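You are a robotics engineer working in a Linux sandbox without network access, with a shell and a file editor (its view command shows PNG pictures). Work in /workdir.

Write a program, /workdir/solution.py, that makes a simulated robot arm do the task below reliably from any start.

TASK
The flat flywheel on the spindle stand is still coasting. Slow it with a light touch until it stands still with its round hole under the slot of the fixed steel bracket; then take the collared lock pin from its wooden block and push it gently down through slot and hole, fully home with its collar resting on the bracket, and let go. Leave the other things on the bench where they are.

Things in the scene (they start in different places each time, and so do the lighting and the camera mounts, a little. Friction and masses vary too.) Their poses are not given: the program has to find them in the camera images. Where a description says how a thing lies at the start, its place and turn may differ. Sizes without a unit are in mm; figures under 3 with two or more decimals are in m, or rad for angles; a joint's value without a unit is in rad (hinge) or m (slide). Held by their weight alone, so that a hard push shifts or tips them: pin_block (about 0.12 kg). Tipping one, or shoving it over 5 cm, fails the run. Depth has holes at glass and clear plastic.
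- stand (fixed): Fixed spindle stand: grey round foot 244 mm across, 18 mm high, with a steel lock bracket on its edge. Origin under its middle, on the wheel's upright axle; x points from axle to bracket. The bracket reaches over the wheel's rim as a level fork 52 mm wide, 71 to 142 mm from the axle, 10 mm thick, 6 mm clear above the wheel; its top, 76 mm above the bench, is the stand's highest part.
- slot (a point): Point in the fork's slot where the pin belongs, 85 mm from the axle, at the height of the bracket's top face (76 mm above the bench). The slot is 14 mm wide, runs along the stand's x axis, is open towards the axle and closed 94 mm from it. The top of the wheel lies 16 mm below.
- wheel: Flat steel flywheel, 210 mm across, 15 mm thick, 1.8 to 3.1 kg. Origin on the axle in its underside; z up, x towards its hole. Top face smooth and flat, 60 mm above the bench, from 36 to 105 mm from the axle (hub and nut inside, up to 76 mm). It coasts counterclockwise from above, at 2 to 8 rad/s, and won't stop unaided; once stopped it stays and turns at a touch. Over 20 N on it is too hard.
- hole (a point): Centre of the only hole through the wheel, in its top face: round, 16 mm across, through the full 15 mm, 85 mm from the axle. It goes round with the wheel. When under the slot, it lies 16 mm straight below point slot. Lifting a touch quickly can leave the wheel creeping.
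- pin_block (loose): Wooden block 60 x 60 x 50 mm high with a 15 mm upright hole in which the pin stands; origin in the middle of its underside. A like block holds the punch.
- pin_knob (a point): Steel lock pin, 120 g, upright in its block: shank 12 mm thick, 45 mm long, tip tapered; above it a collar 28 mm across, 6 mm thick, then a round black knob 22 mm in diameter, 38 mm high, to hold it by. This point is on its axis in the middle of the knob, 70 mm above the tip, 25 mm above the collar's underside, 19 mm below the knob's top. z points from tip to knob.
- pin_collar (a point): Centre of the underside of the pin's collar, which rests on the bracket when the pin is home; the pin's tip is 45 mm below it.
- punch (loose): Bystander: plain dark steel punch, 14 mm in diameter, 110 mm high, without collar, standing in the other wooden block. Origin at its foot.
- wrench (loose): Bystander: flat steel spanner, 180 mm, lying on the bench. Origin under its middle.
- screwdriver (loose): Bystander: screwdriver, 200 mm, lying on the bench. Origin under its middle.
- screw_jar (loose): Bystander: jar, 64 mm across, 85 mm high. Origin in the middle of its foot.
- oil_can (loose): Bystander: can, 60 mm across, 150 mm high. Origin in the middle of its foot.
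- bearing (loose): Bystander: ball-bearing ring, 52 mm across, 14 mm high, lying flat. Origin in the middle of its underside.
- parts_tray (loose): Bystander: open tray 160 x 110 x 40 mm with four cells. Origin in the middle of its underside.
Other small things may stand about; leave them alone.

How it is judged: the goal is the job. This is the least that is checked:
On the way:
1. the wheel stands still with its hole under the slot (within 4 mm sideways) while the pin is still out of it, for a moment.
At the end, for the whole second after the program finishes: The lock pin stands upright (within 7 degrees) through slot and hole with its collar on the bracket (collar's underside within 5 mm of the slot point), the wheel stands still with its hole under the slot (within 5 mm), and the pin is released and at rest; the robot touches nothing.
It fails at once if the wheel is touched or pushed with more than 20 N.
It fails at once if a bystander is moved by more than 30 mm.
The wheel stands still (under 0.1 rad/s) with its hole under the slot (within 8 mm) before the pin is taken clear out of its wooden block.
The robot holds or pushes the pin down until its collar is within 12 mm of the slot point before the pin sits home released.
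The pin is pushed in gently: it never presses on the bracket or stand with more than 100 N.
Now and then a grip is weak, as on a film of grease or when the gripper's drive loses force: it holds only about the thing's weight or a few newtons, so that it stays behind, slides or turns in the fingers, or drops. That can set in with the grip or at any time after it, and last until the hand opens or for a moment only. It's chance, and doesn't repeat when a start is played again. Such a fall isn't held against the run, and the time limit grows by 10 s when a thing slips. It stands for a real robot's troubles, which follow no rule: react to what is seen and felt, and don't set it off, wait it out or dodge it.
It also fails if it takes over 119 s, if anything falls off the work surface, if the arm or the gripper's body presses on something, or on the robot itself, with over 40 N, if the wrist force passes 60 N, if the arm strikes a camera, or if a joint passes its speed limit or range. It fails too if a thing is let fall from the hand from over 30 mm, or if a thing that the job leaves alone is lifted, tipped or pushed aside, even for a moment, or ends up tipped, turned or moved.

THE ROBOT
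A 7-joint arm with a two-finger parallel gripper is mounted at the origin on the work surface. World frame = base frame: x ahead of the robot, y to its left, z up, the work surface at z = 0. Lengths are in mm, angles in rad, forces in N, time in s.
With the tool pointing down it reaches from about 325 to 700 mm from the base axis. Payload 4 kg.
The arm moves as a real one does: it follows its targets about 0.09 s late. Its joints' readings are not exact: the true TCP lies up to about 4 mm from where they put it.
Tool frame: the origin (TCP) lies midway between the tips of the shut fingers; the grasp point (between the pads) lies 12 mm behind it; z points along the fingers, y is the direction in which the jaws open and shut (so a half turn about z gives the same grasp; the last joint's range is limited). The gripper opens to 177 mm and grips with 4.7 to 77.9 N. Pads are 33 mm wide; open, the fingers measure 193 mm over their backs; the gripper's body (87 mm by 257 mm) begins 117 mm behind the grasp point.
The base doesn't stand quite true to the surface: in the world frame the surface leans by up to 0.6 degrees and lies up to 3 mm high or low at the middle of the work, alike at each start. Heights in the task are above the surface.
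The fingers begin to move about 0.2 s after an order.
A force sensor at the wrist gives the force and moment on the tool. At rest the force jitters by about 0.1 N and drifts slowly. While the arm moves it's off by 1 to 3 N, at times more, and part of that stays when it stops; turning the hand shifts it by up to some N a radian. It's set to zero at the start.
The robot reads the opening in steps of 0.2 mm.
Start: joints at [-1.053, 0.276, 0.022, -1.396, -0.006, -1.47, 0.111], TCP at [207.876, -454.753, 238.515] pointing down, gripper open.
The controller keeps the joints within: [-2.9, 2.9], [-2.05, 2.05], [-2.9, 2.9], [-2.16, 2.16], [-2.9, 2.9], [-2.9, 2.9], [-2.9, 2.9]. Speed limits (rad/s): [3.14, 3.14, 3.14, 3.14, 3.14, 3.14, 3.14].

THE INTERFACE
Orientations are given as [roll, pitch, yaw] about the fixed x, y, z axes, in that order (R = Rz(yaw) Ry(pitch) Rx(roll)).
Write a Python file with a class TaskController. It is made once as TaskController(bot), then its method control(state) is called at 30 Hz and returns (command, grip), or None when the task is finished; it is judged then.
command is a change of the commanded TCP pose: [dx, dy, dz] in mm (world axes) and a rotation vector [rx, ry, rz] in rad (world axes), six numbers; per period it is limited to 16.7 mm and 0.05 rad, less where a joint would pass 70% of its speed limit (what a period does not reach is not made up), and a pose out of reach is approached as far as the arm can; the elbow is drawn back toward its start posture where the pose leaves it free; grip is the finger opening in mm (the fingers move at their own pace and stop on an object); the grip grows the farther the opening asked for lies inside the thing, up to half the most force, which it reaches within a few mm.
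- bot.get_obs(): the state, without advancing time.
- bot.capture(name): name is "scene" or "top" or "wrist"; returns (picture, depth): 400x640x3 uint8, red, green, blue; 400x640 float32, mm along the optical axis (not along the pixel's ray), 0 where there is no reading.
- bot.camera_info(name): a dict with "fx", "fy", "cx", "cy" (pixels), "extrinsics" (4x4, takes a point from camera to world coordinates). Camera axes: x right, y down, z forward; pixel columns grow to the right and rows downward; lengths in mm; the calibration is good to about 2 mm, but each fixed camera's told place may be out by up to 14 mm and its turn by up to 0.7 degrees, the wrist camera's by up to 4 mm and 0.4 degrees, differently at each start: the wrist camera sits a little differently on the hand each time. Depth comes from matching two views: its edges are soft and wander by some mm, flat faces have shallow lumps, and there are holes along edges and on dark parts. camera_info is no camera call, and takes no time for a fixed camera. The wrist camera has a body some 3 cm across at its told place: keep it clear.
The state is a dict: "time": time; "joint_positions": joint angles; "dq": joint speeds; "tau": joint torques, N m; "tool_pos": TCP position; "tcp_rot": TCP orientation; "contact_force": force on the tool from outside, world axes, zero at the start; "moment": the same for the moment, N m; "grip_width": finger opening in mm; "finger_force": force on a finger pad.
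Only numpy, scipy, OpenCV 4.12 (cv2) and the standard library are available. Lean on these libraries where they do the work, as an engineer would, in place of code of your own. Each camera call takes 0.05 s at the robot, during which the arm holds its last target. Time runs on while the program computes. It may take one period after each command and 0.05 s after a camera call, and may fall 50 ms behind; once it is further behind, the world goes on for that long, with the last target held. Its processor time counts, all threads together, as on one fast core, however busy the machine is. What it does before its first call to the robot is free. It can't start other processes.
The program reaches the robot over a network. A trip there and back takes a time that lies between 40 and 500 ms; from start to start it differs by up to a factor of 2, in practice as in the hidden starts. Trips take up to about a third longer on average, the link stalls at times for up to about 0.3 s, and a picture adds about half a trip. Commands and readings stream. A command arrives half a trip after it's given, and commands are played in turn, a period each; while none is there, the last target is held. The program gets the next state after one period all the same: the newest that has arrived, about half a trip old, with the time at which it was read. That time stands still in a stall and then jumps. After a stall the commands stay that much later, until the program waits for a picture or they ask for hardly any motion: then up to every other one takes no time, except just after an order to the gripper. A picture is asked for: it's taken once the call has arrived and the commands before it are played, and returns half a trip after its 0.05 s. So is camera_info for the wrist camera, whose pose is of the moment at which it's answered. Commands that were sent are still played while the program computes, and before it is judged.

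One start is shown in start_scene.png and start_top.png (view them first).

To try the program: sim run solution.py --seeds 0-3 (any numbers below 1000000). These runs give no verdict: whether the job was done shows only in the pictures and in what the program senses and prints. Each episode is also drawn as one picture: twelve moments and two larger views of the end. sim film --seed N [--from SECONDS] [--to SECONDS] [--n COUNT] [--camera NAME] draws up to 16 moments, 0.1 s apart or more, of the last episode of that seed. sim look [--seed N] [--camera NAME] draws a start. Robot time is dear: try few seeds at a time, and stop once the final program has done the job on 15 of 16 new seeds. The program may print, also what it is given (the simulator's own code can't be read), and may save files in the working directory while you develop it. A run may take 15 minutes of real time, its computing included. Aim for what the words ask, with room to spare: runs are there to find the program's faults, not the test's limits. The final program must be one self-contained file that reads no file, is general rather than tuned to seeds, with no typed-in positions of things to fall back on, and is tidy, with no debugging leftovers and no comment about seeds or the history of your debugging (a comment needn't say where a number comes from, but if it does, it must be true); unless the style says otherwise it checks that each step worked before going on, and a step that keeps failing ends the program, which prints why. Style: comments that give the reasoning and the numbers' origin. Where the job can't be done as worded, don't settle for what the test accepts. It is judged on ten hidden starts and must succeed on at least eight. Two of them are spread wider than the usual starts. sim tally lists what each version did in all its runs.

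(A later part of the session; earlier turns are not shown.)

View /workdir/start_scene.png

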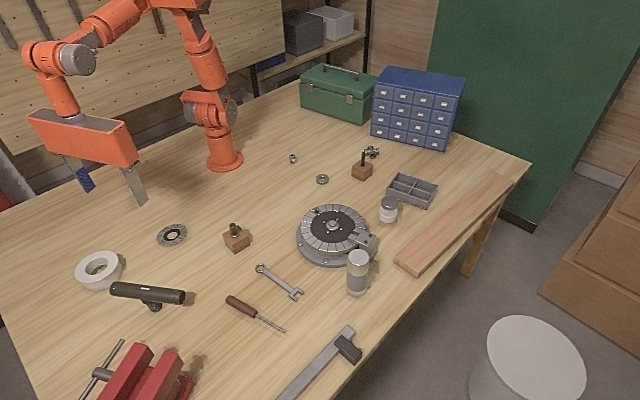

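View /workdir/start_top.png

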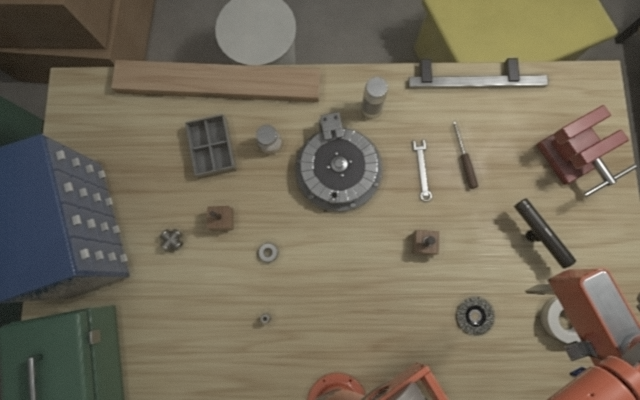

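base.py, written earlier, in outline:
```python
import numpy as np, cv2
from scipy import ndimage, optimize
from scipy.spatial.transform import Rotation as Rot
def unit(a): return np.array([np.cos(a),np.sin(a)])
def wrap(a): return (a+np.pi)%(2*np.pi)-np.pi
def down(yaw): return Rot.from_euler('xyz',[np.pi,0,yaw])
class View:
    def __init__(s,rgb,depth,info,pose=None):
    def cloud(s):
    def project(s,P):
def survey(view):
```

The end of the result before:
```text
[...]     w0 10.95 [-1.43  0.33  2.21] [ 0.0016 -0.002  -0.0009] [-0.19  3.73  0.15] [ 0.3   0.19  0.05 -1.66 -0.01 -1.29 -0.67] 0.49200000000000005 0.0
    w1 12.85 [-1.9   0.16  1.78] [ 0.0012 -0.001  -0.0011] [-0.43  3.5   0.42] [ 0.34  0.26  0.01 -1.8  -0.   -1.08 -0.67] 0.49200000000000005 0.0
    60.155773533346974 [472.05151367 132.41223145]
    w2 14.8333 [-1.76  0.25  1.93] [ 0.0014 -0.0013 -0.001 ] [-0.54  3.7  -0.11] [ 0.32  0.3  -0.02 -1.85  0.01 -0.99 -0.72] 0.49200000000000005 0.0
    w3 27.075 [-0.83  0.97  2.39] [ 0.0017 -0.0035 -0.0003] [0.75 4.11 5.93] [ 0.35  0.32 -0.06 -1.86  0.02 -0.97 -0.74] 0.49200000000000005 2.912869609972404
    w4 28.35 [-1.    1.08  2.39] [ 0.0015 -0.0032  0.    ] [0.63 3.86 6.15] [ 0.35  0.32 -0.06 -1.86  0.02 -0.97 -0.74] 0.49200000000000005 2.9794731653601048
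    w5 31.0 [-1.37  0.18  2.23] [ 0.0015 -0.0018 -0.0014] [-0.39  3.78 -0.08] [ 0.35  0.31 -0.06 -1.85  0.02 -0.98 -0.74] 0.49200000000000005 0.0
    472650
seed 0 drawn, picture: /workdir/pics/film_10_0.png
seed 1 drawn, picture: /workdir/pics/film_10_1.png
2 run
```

```bash
cd /workdir; ls d; cat > v2.py <<'E'
from base import *
import pickle,glob
L=[]
for f in sorted(glob.glob('d/p1_*')):
    log,pics=pickle.load(open(f,'rb'))
    L+=[pics[n][0][0][...,::-1] for n in ('b0','b1','w0','w1','w3','w5')]
    print(f)
    T=[l for l in log if l[0]]
    for i,(tag,p,st) in enumerate(T):
        if i%6==0: print(tag,round(st['time'],2),p[2].round(2),(st['tool_pos']-[*p[:2],0]).round(2),st['contact_force'].round(2),round(st['finger_force'],2),st['joint_positions'][2].round(3))
cv2.imwrite('a.png',np.vstack([np.hstack(L[i:i+3]) for i in range(0,len(L),3)]))
E
python3 v2.py
```

View /workdir/a.png

```text
p1_472650.pk
p1_536570.pk
s0.pk
s1.pk
s2.pk
s3.pk
s4.pk
s5.pk
s6.pk
s7.pk
d/p1_472650.pk
touch 14.87 68.11 [-1.76  0.25 70.08] [-0.63  3.71 -0.19] 0.0 -0.024
touch 15.07 67.81 [-1.76  0.25 70.08] [-0.56  3.74 -0.08] 0.0 -0.024
touch 15.22 67.51 [-1.74  0.19 70.01] [-0.55  3.68 -0.25] 0.0 -0.025
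touch 15.47 67.21 [-1.6   0.29 69.75] [-0.69  3.5  -0.02] 0.0 -0.027
touch 15.66 66.91 [-1.29  0.37 69.61] [-0.52  3.62 -0.22] 0.0 -0.029
touch 15.84 66.61 [-1.23  0.39 69.41] [-0.61  3.53 -0.24] 0.0 -0.031
touch 16.05 66.31 [-1.2   0.39 69.12] [-0.72  3.59 -0.17] 0.0 -0.033
touch 16.26 66.01 [-1.17  0.41 68.83] [-0.72  3.52 -0.05] 0.0 -0.035
touch 16.46 65.71 [-1.12  0.42 68.56] [-0.76  3.44 -0.1 ] 0.0 -0.037
touch 16.66 65.41 [-1.06  0.44 68.29] [-0.74  3.61 -0.01] 0.0 -0.038
touch 16.82 65.11 [-1.    0.46 68.07] [-0.85  3.45 -0.02] 0.0 -0.039
touch 17.02 64.81 [-0.93  0.48 67.82] [-0.78  3.51  0.04] 0.0 -0.041
touch 17.26 64.51 [-0.82  0.52 67.52] [-0.88  3.48  0.07] 0.0 -0.042
touch 17.46 64.21 [-0.7   0.55 67.25] [-0.65  3.53  0.16] 0.0 -0.044
touch 17.64 63.91 [-0.58  0.59 66.99] [-0.7   3.61  0.  ] 0.0 -0.045
touch 17.86 63.61 [-0.46  0.63 66.75] [-0.59  3.78  0.12] 0.0 -0.046
touch 18.07 63.31 [-0.77  0.53 66.28] [-0.64  3.8   0.18] 0.0 -0.047
touch 18.23 63.01 [-1.02  0.45 65.91] [-0.63  3.5   0.27] 0.0 -0.047
touch 18.46 62.71 [-1.15  0.41 65.46] [-0.69  3.36  0.32] 0.0 -0.048
touch 18.63 62.41 [-1.18  0.4  65.19] [-0.53  3.57  0.18] 0.0 -0.049
touch 18.85 62.11 [-1.19  0.39 64.88] [-0.38  3.51  0.24] 0.0 -0.05
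touch 19.07 61.81 [-1.2   0.39 64.53] [-0.52  3.24  0.14] 0.0 -0.051
touch 19.27 61.51 [-1.2   0.39 64.24] [-0.51  3.15  0.14] 0.0 -0.051
touch 19.46 61.21 [-1.2   0.4  63.95] [-0.3   3.23  0.13] 0.0 -0.052
touch 19.67 60.91 [-1.2   0.39 63.65] [-0.55  3.25  0.15] 0.0 -0.052
touch 19.86 60.61 [-1.2   0.39 63.36] [-0.47  3.17  0.07] 0.0 -0.053
touch 20.02 60.31 [-1.2   0.4  63.13] [-0.53  3.22  0.06] 0.0 -0.053
touch 20.25 60.01 [-1.2   0.4  62.78] [-0.48  3.21  0.03] 0.0 -0.054
touch 20.46 59.71 [-1.2   0.39 62.46] [-0.45  3.3  -0.1 ] 0.0 -0.054
touch 20.67 59.41 [-1.2   0.39 62.15] [-0.44  3.18 -0.04] 0.0 -0.055
touch 20.84 59.11 [-1.2   0.39 61.88] [-0.52  3.09  0.17] 0.0 -0.055
touch 21.07 58.81 [-1.2   0.4  61.55] [-0.52  3.19  0.18] 0.0 -0.055
touch 21.27 58.51 [-1.09  0.36 61.3 ] [-0.13  3.04  0.22] 0.11 -0.056
touch 21.43 58.21 [ 0.63  0.33 61.19] [0.1  2.95 1.21] 0.24 -0.056
touch 21.66 57.91 [ 0.51  0.32 60.96] [0.69 2.79 1.92] 0.82 -0.056
hold 21.86 57.91 [-0.55  0.9  60.53] [-0.48  3.81  4.01] 1.76 -0.057
hold 22.07 57.91 [-0.69  0.94 60.4 ] [0.09 3.71 4.61] 2.27 -0.057
hold 22.26 57.91 [-0.61  0.86 60.38] [0.73 4.14 4.74] 2.34 -0.057
hold 22.45 57.91 [-0.64  0.87 60.35] [0.53 3.96 5.16] 2.57 -0.057
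hold 22.66 57.91 [-0.64  0.87 60.34] [0.62 4.06 5.32] 2.58 -0.057
hold 22.85 57.91 [-0.65  0.87 60.34] [0.71 3.98 5.23] 2.59 -0.058
hold 23.06 57.91 [-0.67  0.88 60.34] [0.59 4.15 5.4 ] 2.62 -0.058
hold 23.25 57.91 [-0.71  0.91 60.33] [0.48 3.93 5.57] 2.67 -0.058
hold 23.43 57.91 [-0.7   0.91 60.34] [0.53 4.07 5.5 ] 2.64 -0.058
hold 23.65 57.91 [-0.71  0.91 60.34] [0.55 4.04 5.38] 2.6 -0.058
hold 23.87 57.91 [-0.72  0.91 60.36] [0.63 4.18 5.37] 2.57 -0.058
hold 24.06 57.91 [-0.71  0.91 60.36] [0.74 4.18 5.2 ] 2.54 -0.059
hold 24.26 57.91 [-0.73  0.93 60.36] [0.68 4.17 5.25] 2.53 -0.059
hold 24.46 57.91 [-0.73  0.93 60.37] [0.67 4.17 5.22] 2.5 -0.059
hold 24.66 57.91 [-0.75  0.94 60.37] [0.68 4.11 5.16] 2.51 -0.059
hold 24.85 57.91 [-0.75  0.94 60.37] [0.86 4.08 5.22] 2.49 -0.059
hold 25.04 57.91 [-0.78  0.94 60.31] [0.55 4.12 5.95] 2.85 -0.059
hold 25.26 57.91 [-0.78  0.95 60.31] [0.67 4.12 5.94] 2.86 -0.059
hold 25.47 57.91 [-0.79  0.95 60.3 ] [0.57 4.16 5.92] 2.87 -0.059
hold 25.66 57.91 [-0.79  0.94 60.31] [0.61 4.16 5.94] 2.87 -0.059
hold 25.84 57.91 [-0.79  0.95 60.3 ] [0.75 4.2  5.86] 2.87 -0.059
hold 26.07 57.91 [-0.83  0.97 60.29] [0.68 4.01 6.01] 2.92 -0.06
hold 26.25 57.91 [-0.83  0.97 60.29] [0.72 4.05 5.93] 2.92 -0.06
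hold 27.27 57.91 [-0.83  0.96 60.29] [0.67 4.01 5.91] 2.91 -0.06
hold 27.47 57.91 [-0.83  0.97 60.29] [0.61 3.98 5.98] 2.92 -0.06
hold 27.67 57.91 [-0.93  1.03 60.29] [0.63 3.94 6.11] 2.94 -0.06
up 28.54 58.14 [-1.    1.08 60.29] [0.58 3.67 6.13] 2.98 -0.06
up 28.73 58.73 [-0.99  1.08 60.29] [0.58 3.81 6.07] 2.98 -0.06
up 28.94 59.54 [-1.11  1.12 60.31] [1.15 4.31 5.83] 2.81 -0.06
up 29.15 60.41 [-1.93  1.59 60.3 ] [1.27 5.2  5.75] 2.88 -0.06
up 29.34 61.2 [-2.31  1.76 60.31] [1.61 5.88 5.36] 2.67 -0.06
up 29.55 61.74 [-2.9   1.98 60.38] [1.84 6.67 4.98] 2.34 -0.06
up 29.73 61.91 [-4.18  1.5  60.87] [0.26 4.73 2.08] 1.04 -0.06
up 29.95 61.91 [-3.64  0.75 62.45] [-0.19  3.6  -0.12] 0.0 -0.06
up 30.12 61.91 [-2.39  0.4  63.52] [-0.59  3.58  0.19] 0.0 -0.06
d/p1_536570.pk
touch 14.83 69.43 [-1.39  0.32 71.08] [-0.82  0.04 -0.11] 0.0 -0.067
touch 15.03 69.13 [-1.37  0.28 71.08] [-0.68 -0.17 -0.03] 0.0 -0.067
touch 15.22 68.83 [-1.43  0.28 70.71] [-0.73 -0.   -0.03] 0.0 -0.064
touch 15.43 68.53 [-1.31  0.34 70.78] [-0.79 -0.02 -0.07] 0.0 -0.061
touch 15.63 68.23 [-1.23  0.37 70.76] [-0.67 -0.06 -0.13] 0.0 -0.058
touch 15.84 67.93 [-1.2   0.39 70.53] [-0.71  0.09 -0.17] 0.0 -0.055
touch 16.04 67.63 [-1.2   0.39 70.24] [-0.68 -0.02 -0.07] 0.0 -0.052
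touch 16.23 67.33 [-1.2   0.4  69.97] [-0.66  0.13 -0.13] 0.0 -0.05
touch 16.4 67.03 [-1.2   0.39 69.7 ] [-0.94  0.04 -0.04] 0.0 -0.048
touch 16.63 66.73 [-1.2   0.39 69.39] [-0.73  0.13 -0.05] 0.0 -0.046
touch 16.84 66.43 [-1.2   0.39 69.11] [-0.58  0.23 -0.16] 0.0 -0.044
touch 17.04 66.13 [-1.2  0.4 68.8] [-0.77 -0.    0.08] 0.0 -0.042
touch 17.23 65.83 [-1.19  0.39 68.52] [-0.69 -0.01  0.05] 0.0 -0.041
touch 17.44 65.53 [-1.19  0.4  68.22] [-0.69 -0.06 -0.16] 0.0 -0.039
touch 17.64 65.23 [-1.19  0.4  67.95] [-0.68 -0.08 -0.27] 0.0 -0.038
touch 17.84 64.93 [-1.17  0.4  67.69] [-0.82  0.13 -0.2 ] 0.0 -0.036
touch 18.04 64.63 [-1.15  0.41 67.38] [-0.67  0.06 -0.14] 0.0 -0.035
touch 18.23 64.33 [-1.14  0.42 67.14] [-0.72 -0.08 -0.12] 0.0 -0.034
touch 18.43 64.03 [-1.11  0.42 66.9 ] [-0.74 -0.04 -0.06] 0.0 -0.033
touch 18.63 63.73 [-1.09  0.44 66.68] [-0.61 -0.04 -0.22] 0.0 -0.032
touch 18.82 63.43 [-1.06  0.44 66.48] [-0.66  0.03 -0.1 ] 0.0 -0.031
touch 19.04 63.13 [-1.03  0.46 66.25] [-0.64 -0.12 -0.15] 0.0 -0.03
touch 19.24 62.83 [-1.01  0.46 66.04] [-0.69  0.09 -0.06] 0.0 -0.029
touch 19.44 62.53 [-0.97  0.47 65.79] [-0.6   0.09 -0.14] 0.0 -0.028
touch 19.62 62.23 [-1.12  0.43 65.12] [-0.39  0.3  -0.04] 0.0 -0.028
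touch 19.83 61.93 [-1.18  0.4  64.6 ] [-0.53  0.21  0.05] 0.0 -0.027
touch 20.02 61.63 [-1.19  0.39 64.26] [-0.56  0.25  0.16] 0.0 -0.027
touch 20.24 61.33 [-1.2   0.39 63.93] [-0.57  0.27  0.18] 0.0 -0.026
touch 20.43 61.03 [-1.2   0.4  63.64] [-0.42  0.13  0.11] 0.0 -0.026
touch 20.63 60.73 [-1.2   0.39 63.34] [-0.35  0.09 -0.03] 0.0 -0.025
touch 20.82 60.43 [-1.2   0.39 63.06] [-0.49  0.09  0.13] 0.0 -0.025
touch 21.03 60.13 [-1.2   0.39 62.72] [-0.48  0.24  0.04] 0.0 -0.024
touch 21.24 59.83 [-1.2   0.39 62.42] [-0.51  0.17  0.15] 0.0 -0.024
touch 21.43 59.53 [-1.2   0.4  62.14] [-0.56  0.27  0.09] 0.0 -0.024
touch 21.64 59.23 [-1.2   0.39 61.83] [-0.53  0.41 -0.05] 0.0 -0.024
touch 21.84 58.93 [-1.2   0.39 61.53] [-0.39  0.42  0.08] 0.0 -0.023
touch 22.04 58.63 [-1.22  0.36 61.23] [-0.75  0.25  0.36] 0.11 -0.023
touch 22.15 58.33 [-1.360e+00  6.000e-02  6.111e+01] [-1.25 -0.06  0.97] 0.52 -0.023
hold 22.43 58.13 [-1.42 -0.51 60.88] [-2.02 -0.78  2.71] 1.31 -0.023
hold 22.64 58.13 [ 0.46  1.29 60.76] [-0.77  0.25  3.21] 1.67 -0.022
hold 22.84 58.13 [ 0.98  1.79 60.72] [-0.16  0.06  3.25] 1.78 -0.022
hold 23.03 58.13 [-0.24  0.81 60.58] [-0.91 -0.22  4.79] 2.35 -0.022
hold 23.24 58.13 [-0.58  0.46 60.56] [-0.5   0.05  4.99] 2.46 -0.022
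hold 23.43 58.13 [-0.66  0.4  60.55] [0.11 0.01 4.87] 2.42 -0.022
hold 23.61 58.13 [-0.96  0.14 60.47] [-0.31  0.03  5.5 ] 2.79 -0.022
hold 23.81 58.13 [-0.94  0.16 60.47] [-0.31 -0.02  5.56] 2.77 -0.022
hold 24.04 58.13 [-0.93  0.17 60.47] [-0.22 -0.03  5.41] 2.77 -0.021
hold 24.06 58.13 [-0.92  0.18 60.46] [-0.15 -0.09  5.37] 2.76 -0.021
hold 24.44 58.13 [-0.91  0.19 60.46] [-0.07 -0.1   5.48] 2.77 -0.021
hold 24.64 58.13 [-0.93  0.17 60.45] [-0.28  0.2   5.54] 2.84 -0.021
hold 24.82 58.13 [-0.9   0.21 60.46] [-0.09  0.02  5.53] 2.82 -0.021
hold 25.03 58.13 [-0.9   0.21 60.45] [-0.07  0.07  5.54] 2.83 -0.021
hold 25.21 58.13 [-0.89  0.21 60.45] [-0.14  0.02  5.73] 2.84 -0.021
hold 25.43 58.13 [-0.89  0.21 60.44] [-0.12 -0.04  5.69] 2.85 -0.021
hold 25.63 58.13 [-0.89  0.22 60.44] [-0.15 -0.12  5.69] 2.86 -0.021
hold 25.83 58.13 [-0.88  0.22 60.44] [-0.1  -0.14  5.74] 2.88 -0.021
hold 26.02 58.13 [-0.89  0.22 60.43] [-0.15 -0.07  5.71] 2.88 -0.021
hold 26.23 58.13 [-0.88  0.23 60.43] [-0.15 -0.17  5.74] 2.9 -0.021
hold 26.43 58.13 [-0.88  0.23 60.43] [-0.19 -0.15  5.66] 2.9 -0.021
hold 26.62 58.13 [-0.88  0.23 60.43] [-0.08 -0.26  5.82] 2.91 -0.021
hold 26.84 58.13 [-0.87  0.23 60.43] [-0.22 -0.13  5.83] 2.92 -0.02
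hold 27.62 58.13 [-0.87  0.24 60.43] [-0.1  -0.17  5.81] 2.92 -0.02
hold 27.83 58.13 [-0.87  0.24 60.43] [-0.3  -0.06  5.71] 2.93 -0.02
hold 28.03 58.13 [-0.87  0.23 60.43] [-0.18 -0.07  5.92] 2.93 -0.02
up 28.82 58.15 [-0.87  0.24 60.42] [-0.13 -0.16  5.7 ] 2.92 -0.02
up 29.01 58.52 [-0.87  0.23 60.43] [-0.08  0.01  5.77] 2.93 -0.02
up 29.23 59.21 [-0.95  0.17 60.43] [-0.03 -0.23  5.59] 2.89 -0.02
up 29.4 60.05 [-1.31 -0.14 60.45] [ 0.26 -0.3   5.54] 2.82 -0.02
up 29.62 60.91 [-1.9  -0.6  60.47] [ 0.35 -0.14  5.1 ] 2.72 -0.02
up 29.82 61.63 [-2.65 -1.1  60.48] [ 0.54 -0.05  5.23] 2.69 -0.02
up 30.02 62.06 [-3.3  -1.55 60.49] [ 0.66 -0.59  5.04] 2.62 -0.02
up 30.15 62.13 [-3.67 -1.81 60.5 ] [ 0.6  -0.87  5.27] 2.59 -0.02
up 30.43 62.13 [-3.91 -1.98 60.51] [ 0.8  -0.63  5.08] 2.57 -0.02
up 30.61 62.13 [-3.91 -1.99 60.51] [ 0.8  -0.73  5.14] 2.57 -0.02
```

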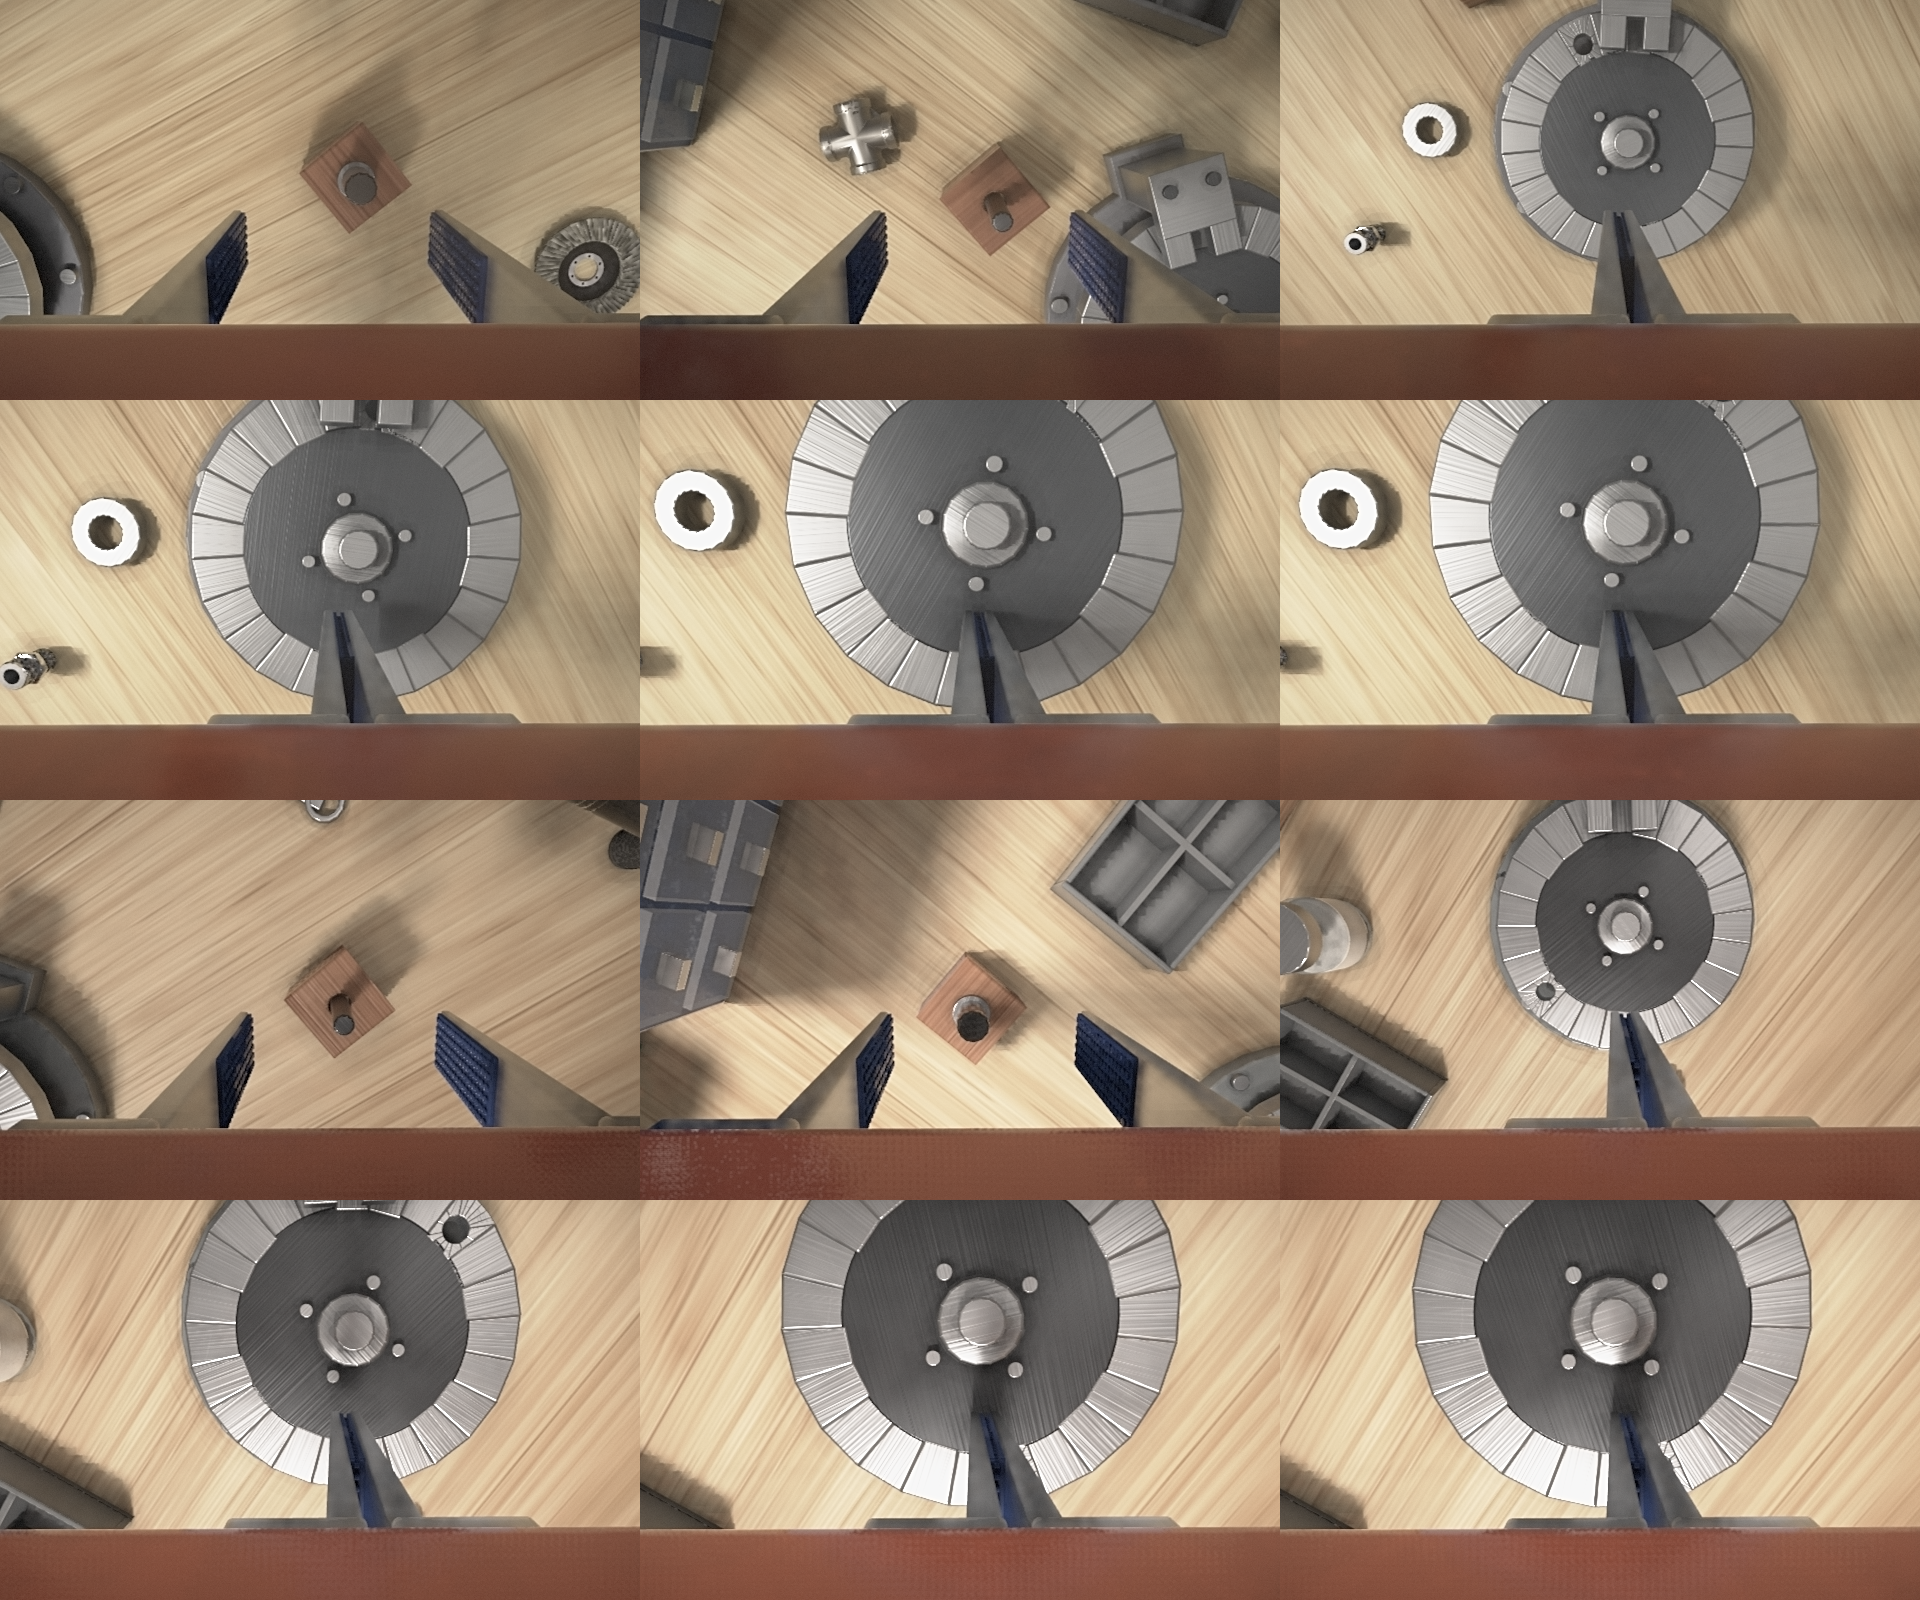

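```bash
cd /workdir; cat > v3.py <<'E'
from base import *
import pickle,glob
np.set_printoptions(suppress=True,linewidth=200)
L=[]
for f in sorted(glob.glob('d/p1_*')):
    log,pics=pickle.load(open(f,'rb'))
    T=[l for l in log if l[0]]; q0=[l for l in T if l[0]=='up'][0][2]['joint_positions']
    for i,(tag,p,st) in enumerate(T):
        if i%(5 if tag=='up' else 25)==0: print(tag,round(st['time'],2),((st['joint_positions']-q0)*1000).round(1),st['tau'].round(1))
    w=np.array([(l[2]['time'],l[2]['grip_width']) for l in log[:50:4]]);print(w.T.round(2))
    for n in ('b0','b1','w0','w1'):
        v=View(*pics[n][0],pics[n][1]); z=v.cloud()[...,2]
        h=cv2.applyColorMap(np.clip(np.nan_to_num(z-20)*(2.8 if n[0]=='b' else 4),0,255).astype('u1'),cv2.COLORMAP_TURBO);h[v.depth==0]=0
        s=np.s_[120:280,260:420] if n[0]=='b' else np.s_[0:300,200:500]
        L.append(np.vstack([cv2.resize(x[s],(480,480),interpolation=cv2.INTER_CUBIC) for x in (v.rgb[...,::-1],h)]))
cv2.imwrite('a.png',np.vstack([np.hstack(L[i:i+4]) for i in range(0,len(L),4)]))
E
python3 v3.py
```

View /workdir/a.png

```text
touch 14.87 [-30.1 -19.9  35.6   5.8 -13.7 -27.1  12.6] [  2.1 -14.6  -3.1  11.3  -0.    0.8  -0.2]
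touch 15.69 [-25.4 -17.9  29.7   6.8 -11.6 -25.1  10.5] [  2.1 -14.6  -3.2  13.3  -0.    0.8  -0.2]
touch 16.52 [-19.6 -14.9  22.4   6.8  -8.8 -22.1   7.9] [  2.1 -14.7  -3.2  12.9  -0.    0.8  -0.2]
touch 17.36 [-14.8 -12.1  16.5   6.8  -6.6 -18.7   5.8] [  2.1 -14.8  -3.2  10.4  -0.    0.8  -0.2]
touch 18.2 [-11.4  -9.6  12.2   5.5  -4.8 -15.5   4.2] [  2.1 -14.8  -3.3   7.1  -0.    0.8  -0.2]
touch 19.02 [ -8.9  -7.4   9.1   4.1  -3.5 -12.2   2.9] [  2.1 -14.8  -3.3   7.1  -0.    0.8  -0.2]
touch 19.86 [-7.  -5.3  6.7  2.9 -2.5 -9.   1.9] [  2.1 -14.9  -3.3   7.   -0.    0.8  -0.2]
touch 20.7 [-5.5 -3.3  4.9  1.6 -1.7 -5.6  1.1] [  2.1 -14.9  -3.3   7.   -0.    0.8  -0.2]
touch 21.52 [-5.7 -1.5  3.2  0.6 -1.3  1.2  0.5] [  2.5 -14.4  -3.    6.3   0.2  -0.1  -0.2]
hold 22.36 [-3.2 -0.4  2.4 -0.  -0.3  0.4  1.3] [  1.8 -12.9  -3.3   5.   -0.1  -1.2  -0.2]
hold 23.18 [-2.1 -0.2  1.6 -0.  -0.3  0.4  0.8] [  2.  -12.7  -3.3   5.   -0.   -1.3  -0.2]
hold 24.02 [-1.5 -0.2  1.  -0.  -0.3  0.4  0.7] [  2.  -12.4  -3.3   5.2   0.1  -1.3  -0.2]
hold 24.85 [-0.9 -0.2  0.6 -0.  -0.3  0.4  0.5] [  2.  -12.2  -3.3   5.3   0.2  -1.3  -0.2]
hold 25.69 [-0.5 -0.   0.2  0.  -0.3  0.4  0.2] [  2.2 -12.6  -3.3   5.3   0.2  -1.4  -0.2]
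hold 27.34 [-0.4  0.   0.   0.   0.   0.4 -0. ] [  2.4 -12.5  -3.4   5.4   0.2  -1.4  -0.2]
up 28.51 [ 0.  0. -0. -0. -0. -0.  0.] [  2.1 -12.4  -3.5   5.4   0.2  -1.2  -0.2]
up 28.68 [ 0.  0.  0. -0. -0.  0.  0.] [  2.1 -12.4  -3.5   5.5   0.2  -1.2  -0.2]
up 28.84 [ 0.1  0.  -0.1  0.   0.   0.  -0. ] [  2.1 -13.3  -3.3   5.8   0.2  -1.4  -0.2]
up 29.0 [ 0.8  0.  -0.2  0.   0.  -0.8 -0. ] [  2.2 -14.8  -3.4   6.5   0.2  -1.4  -0.2]
up 29.18 [ 1.4  0.  -0.1  0.1  0.6 -2.2 -0. ] [  1.6 -17.   -3.4   7.6  -0.1  -1.6  -0.2]
up 29.34 [ 1.7 -0.  -0.1  0.2  0.9 -3.1 -0.1] [  1.3 -19.3  -3.4   8.7  -0.3  -1.9  -0.2]
up 29.52 [ 2.   0.  -0.   0.4  1.5 -4.6 -0.1] [  1.  -21.7  -3.4   9.3  -0.5  -2.1  -0.2]
up 29.67 [ 2.  -0.  -0.1  1.2  1.5 -7.7 -9.7] [ -1.  -25.9  -3.6  10.6  -0.7  -1.7   0.2]
up 29.85 [  1.3  -1.8  -0.2   1.3   1.4 -12.1  -4.8] [ -2.1 -27.7  -3.4  13.4  -1.1  -0.7   0.1]
up 30.01 [ -0.2  -3.6  -0.5   3.5   1.3 -12.2  -2.7] [ -2.  -27.4  -3.3  13.1  -1.5  -0.6   0.2]
up 30.18 [ -1.1  -4.5  -0.5   4.6   0.6 -12.2  -1.5] [ -2.  -27.4  -3.1  13.2  -1.4  -0.3   0.1]
[[  0.     0.48   0.62   0.72   0.91   1.01   1.16   1.3    1.42   1.54   1.7    1.82   1.98]
 [177.45 177.45 177.45 177.45 166.46 147.6  117.75 101.19 100.04 100.04 100.04 100.04 100.04]]
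touch 14.83 [ 35.1  -2.4 -46.5  24.3  20.9 -29.5 -17.3] [ -2.  -26.7   0.4   7.5  -1.5   0.7   0.2]
touch 15.67 [ 28.1  -4.5 -37.   21.1  16.4 -26.9 -13.4] [ -2.  -32.1   0.5   7.5  -1.5   0.8   0.1]
touch 16.5 [ 20.5  -5.4 -26.7  17.3  11.7 -23.6  -9.2] [ -2.  -32.1   0.5   7.4  -1.5   0.8   0.2]
touch 17.32 [ 15.3  -5.5 -19.6  14.2   8.4 -20.5  -6.3] [ -2.  -32.    0.6   7.4  -1.5   0.8   0.2]
touch 18.18 [ 10.8  -5.5 -13.5  11.1   5.6 -16.9  -3.9] [ -2.  -29.9   0.6   7.4  -1.5   0.8   0.2]
touch 19.01 [  8.   -5.5  -9.7   8.7   3.9 -13.8  -2.4] [ -2.  -23.    0.6   7.4  -1.5   0.8   0.2]
touch 19.83 [  5.9  -3.7  -6.8   6.5   2.6 -10.7  -1.2] [ -2.  -18.3   0.6   7.4  -1.4   0.8   0.1]
touch 20.67 [ 4.4 -2.6 -4.8  4.4  1.7 -7.6 -0.4] [ -2.  -18.3   0.6   7.4  -1.4   0.8   0.2]
touch 21.51 [ 3.3 -1.4 -3.3  2.5  1.  -4.4  0.2] [ -2.  -18.4   0.6   7.4  -1.4   0.8   0.2]
touch 22.15 [ 2.5 -0.5 -2.6  1.   0.4 -2.6  0.5] [ -2.  -18.1   0.8   7.4  -1.3   1.    0.1]
hold 23.18 [ 2.   0.1 -1.7  0.2  0.   0.8 -5.7] [ -2.  -16.3   1.1   5.9  -0.7  -0.8   0.2]
hold 24.0 [ 1.   0.  -1.  -0.   0.  -0.  -0.6] [ -2.2 -16.    1.    5.5  -0.7  -0.9   0.2]
hold 24.82 [ 0.6  0.  -0.6 -0.   0.   0.  -0.4] [ -2.  -16.1   1.    5.4  -0.8  -0.9   0.2]
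hold 25.68 [ 0.3  0.  -0.3 -0.  -0.   0.  -0.2] [ -2.  -16.3   1.    5.4  -0.9  -0.9   0.2]
hold 26.48 [ 0.1  0.  -0.1 -0.   0.  -0.  -0.2] [ -2.  -16.4   1.    5.3  -0.9  -0.9   0.2]
hold 27.93 [-0.  0. -0. -0. -0. -0. -0.] [ -2.  -16.5   1.    5.3  -0.9  -0.9   0.2]
up 28.82 [-0.  0.  0. -0. -0. -0.  0.] [ -2.1 -16.5   1.1   5.2  -1.   -0.9   0.2]
up 29.01 [-0.  0. -0. -0. -0.  0.  0.] [ -2.1 -16.6   1.1   5.3  -1.   -0.9   0.2]
up 29.19 [-0.   0.   0.   0.  -0.  -0.1 -0. ] [ -2.1 -17.4   1.2   5.7  -1.   -1.    0.2]
up 29.34 [-0.3  0.   0.   0.  -0.  -1.  -0. ] [ -2.2 -18.8   1.2   6.3  -1.   -1.1   0.2]
up 29.52 [-0.3  0.  -0.   0.  -0.5 -2.3 -0. ] [ -2.2 -20.8   1.3   7.3  -0.8  -1.2   0.2]
up 29.67 [-0.6  0.  -0.   0.  -0.6 -3.8 -0. ] [ -1.7 -22.6   1.3   8.3  -0.8  -1.2   0.2]
up 29.85 [-0.8  0.  -0.   0.  -0.9 -5.8  0.2] [ -1.6 -24.8   1.4   9.5  -0.7  -1.1   0.2]
up 30.02 [-0.9  0.  -0.1  0.  -1.2 -7.4  0.2] [ -1.5 -26.5   1.5  10.4  -0.6  -1.2   0.2]
up 30.15 [-1.   0.  -0.1  0.  -1.4 -8.5  0.3] [ -1.5 -27.6   1.6  11.   -0.6  -1.1   0.2]
up 30.35 [-1.1  0.  -0.1  0.  -1.6 -9.2  0.3] [ -1.5 -27.8   1.6  11.2  -0.6  -1.1   0.2]
up 30.52 [-1.1  0.  -0.1  0.  -1.6 -9.2  0.3] [ -1.5 -27.8   1.6  11.2  -0.7  -1.1   0.2]
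up 30.69 [-1.1  0.  -0.1  0.  -1.6 -9.2  0.3] [ -1.6 -27.8   1.7  11.2  -0.7  -1.2   0.2]
[[  0.     0.42   0.56   0.68   0.82   0.95   1.08   1.23   1.34   1.48   1.61   1.76   1.89]
 [177.45 177.45 177.45 175.15 150.88 126.12 103.98 100.2  100.04 100.04 100.04 100.04 100.04]]
```

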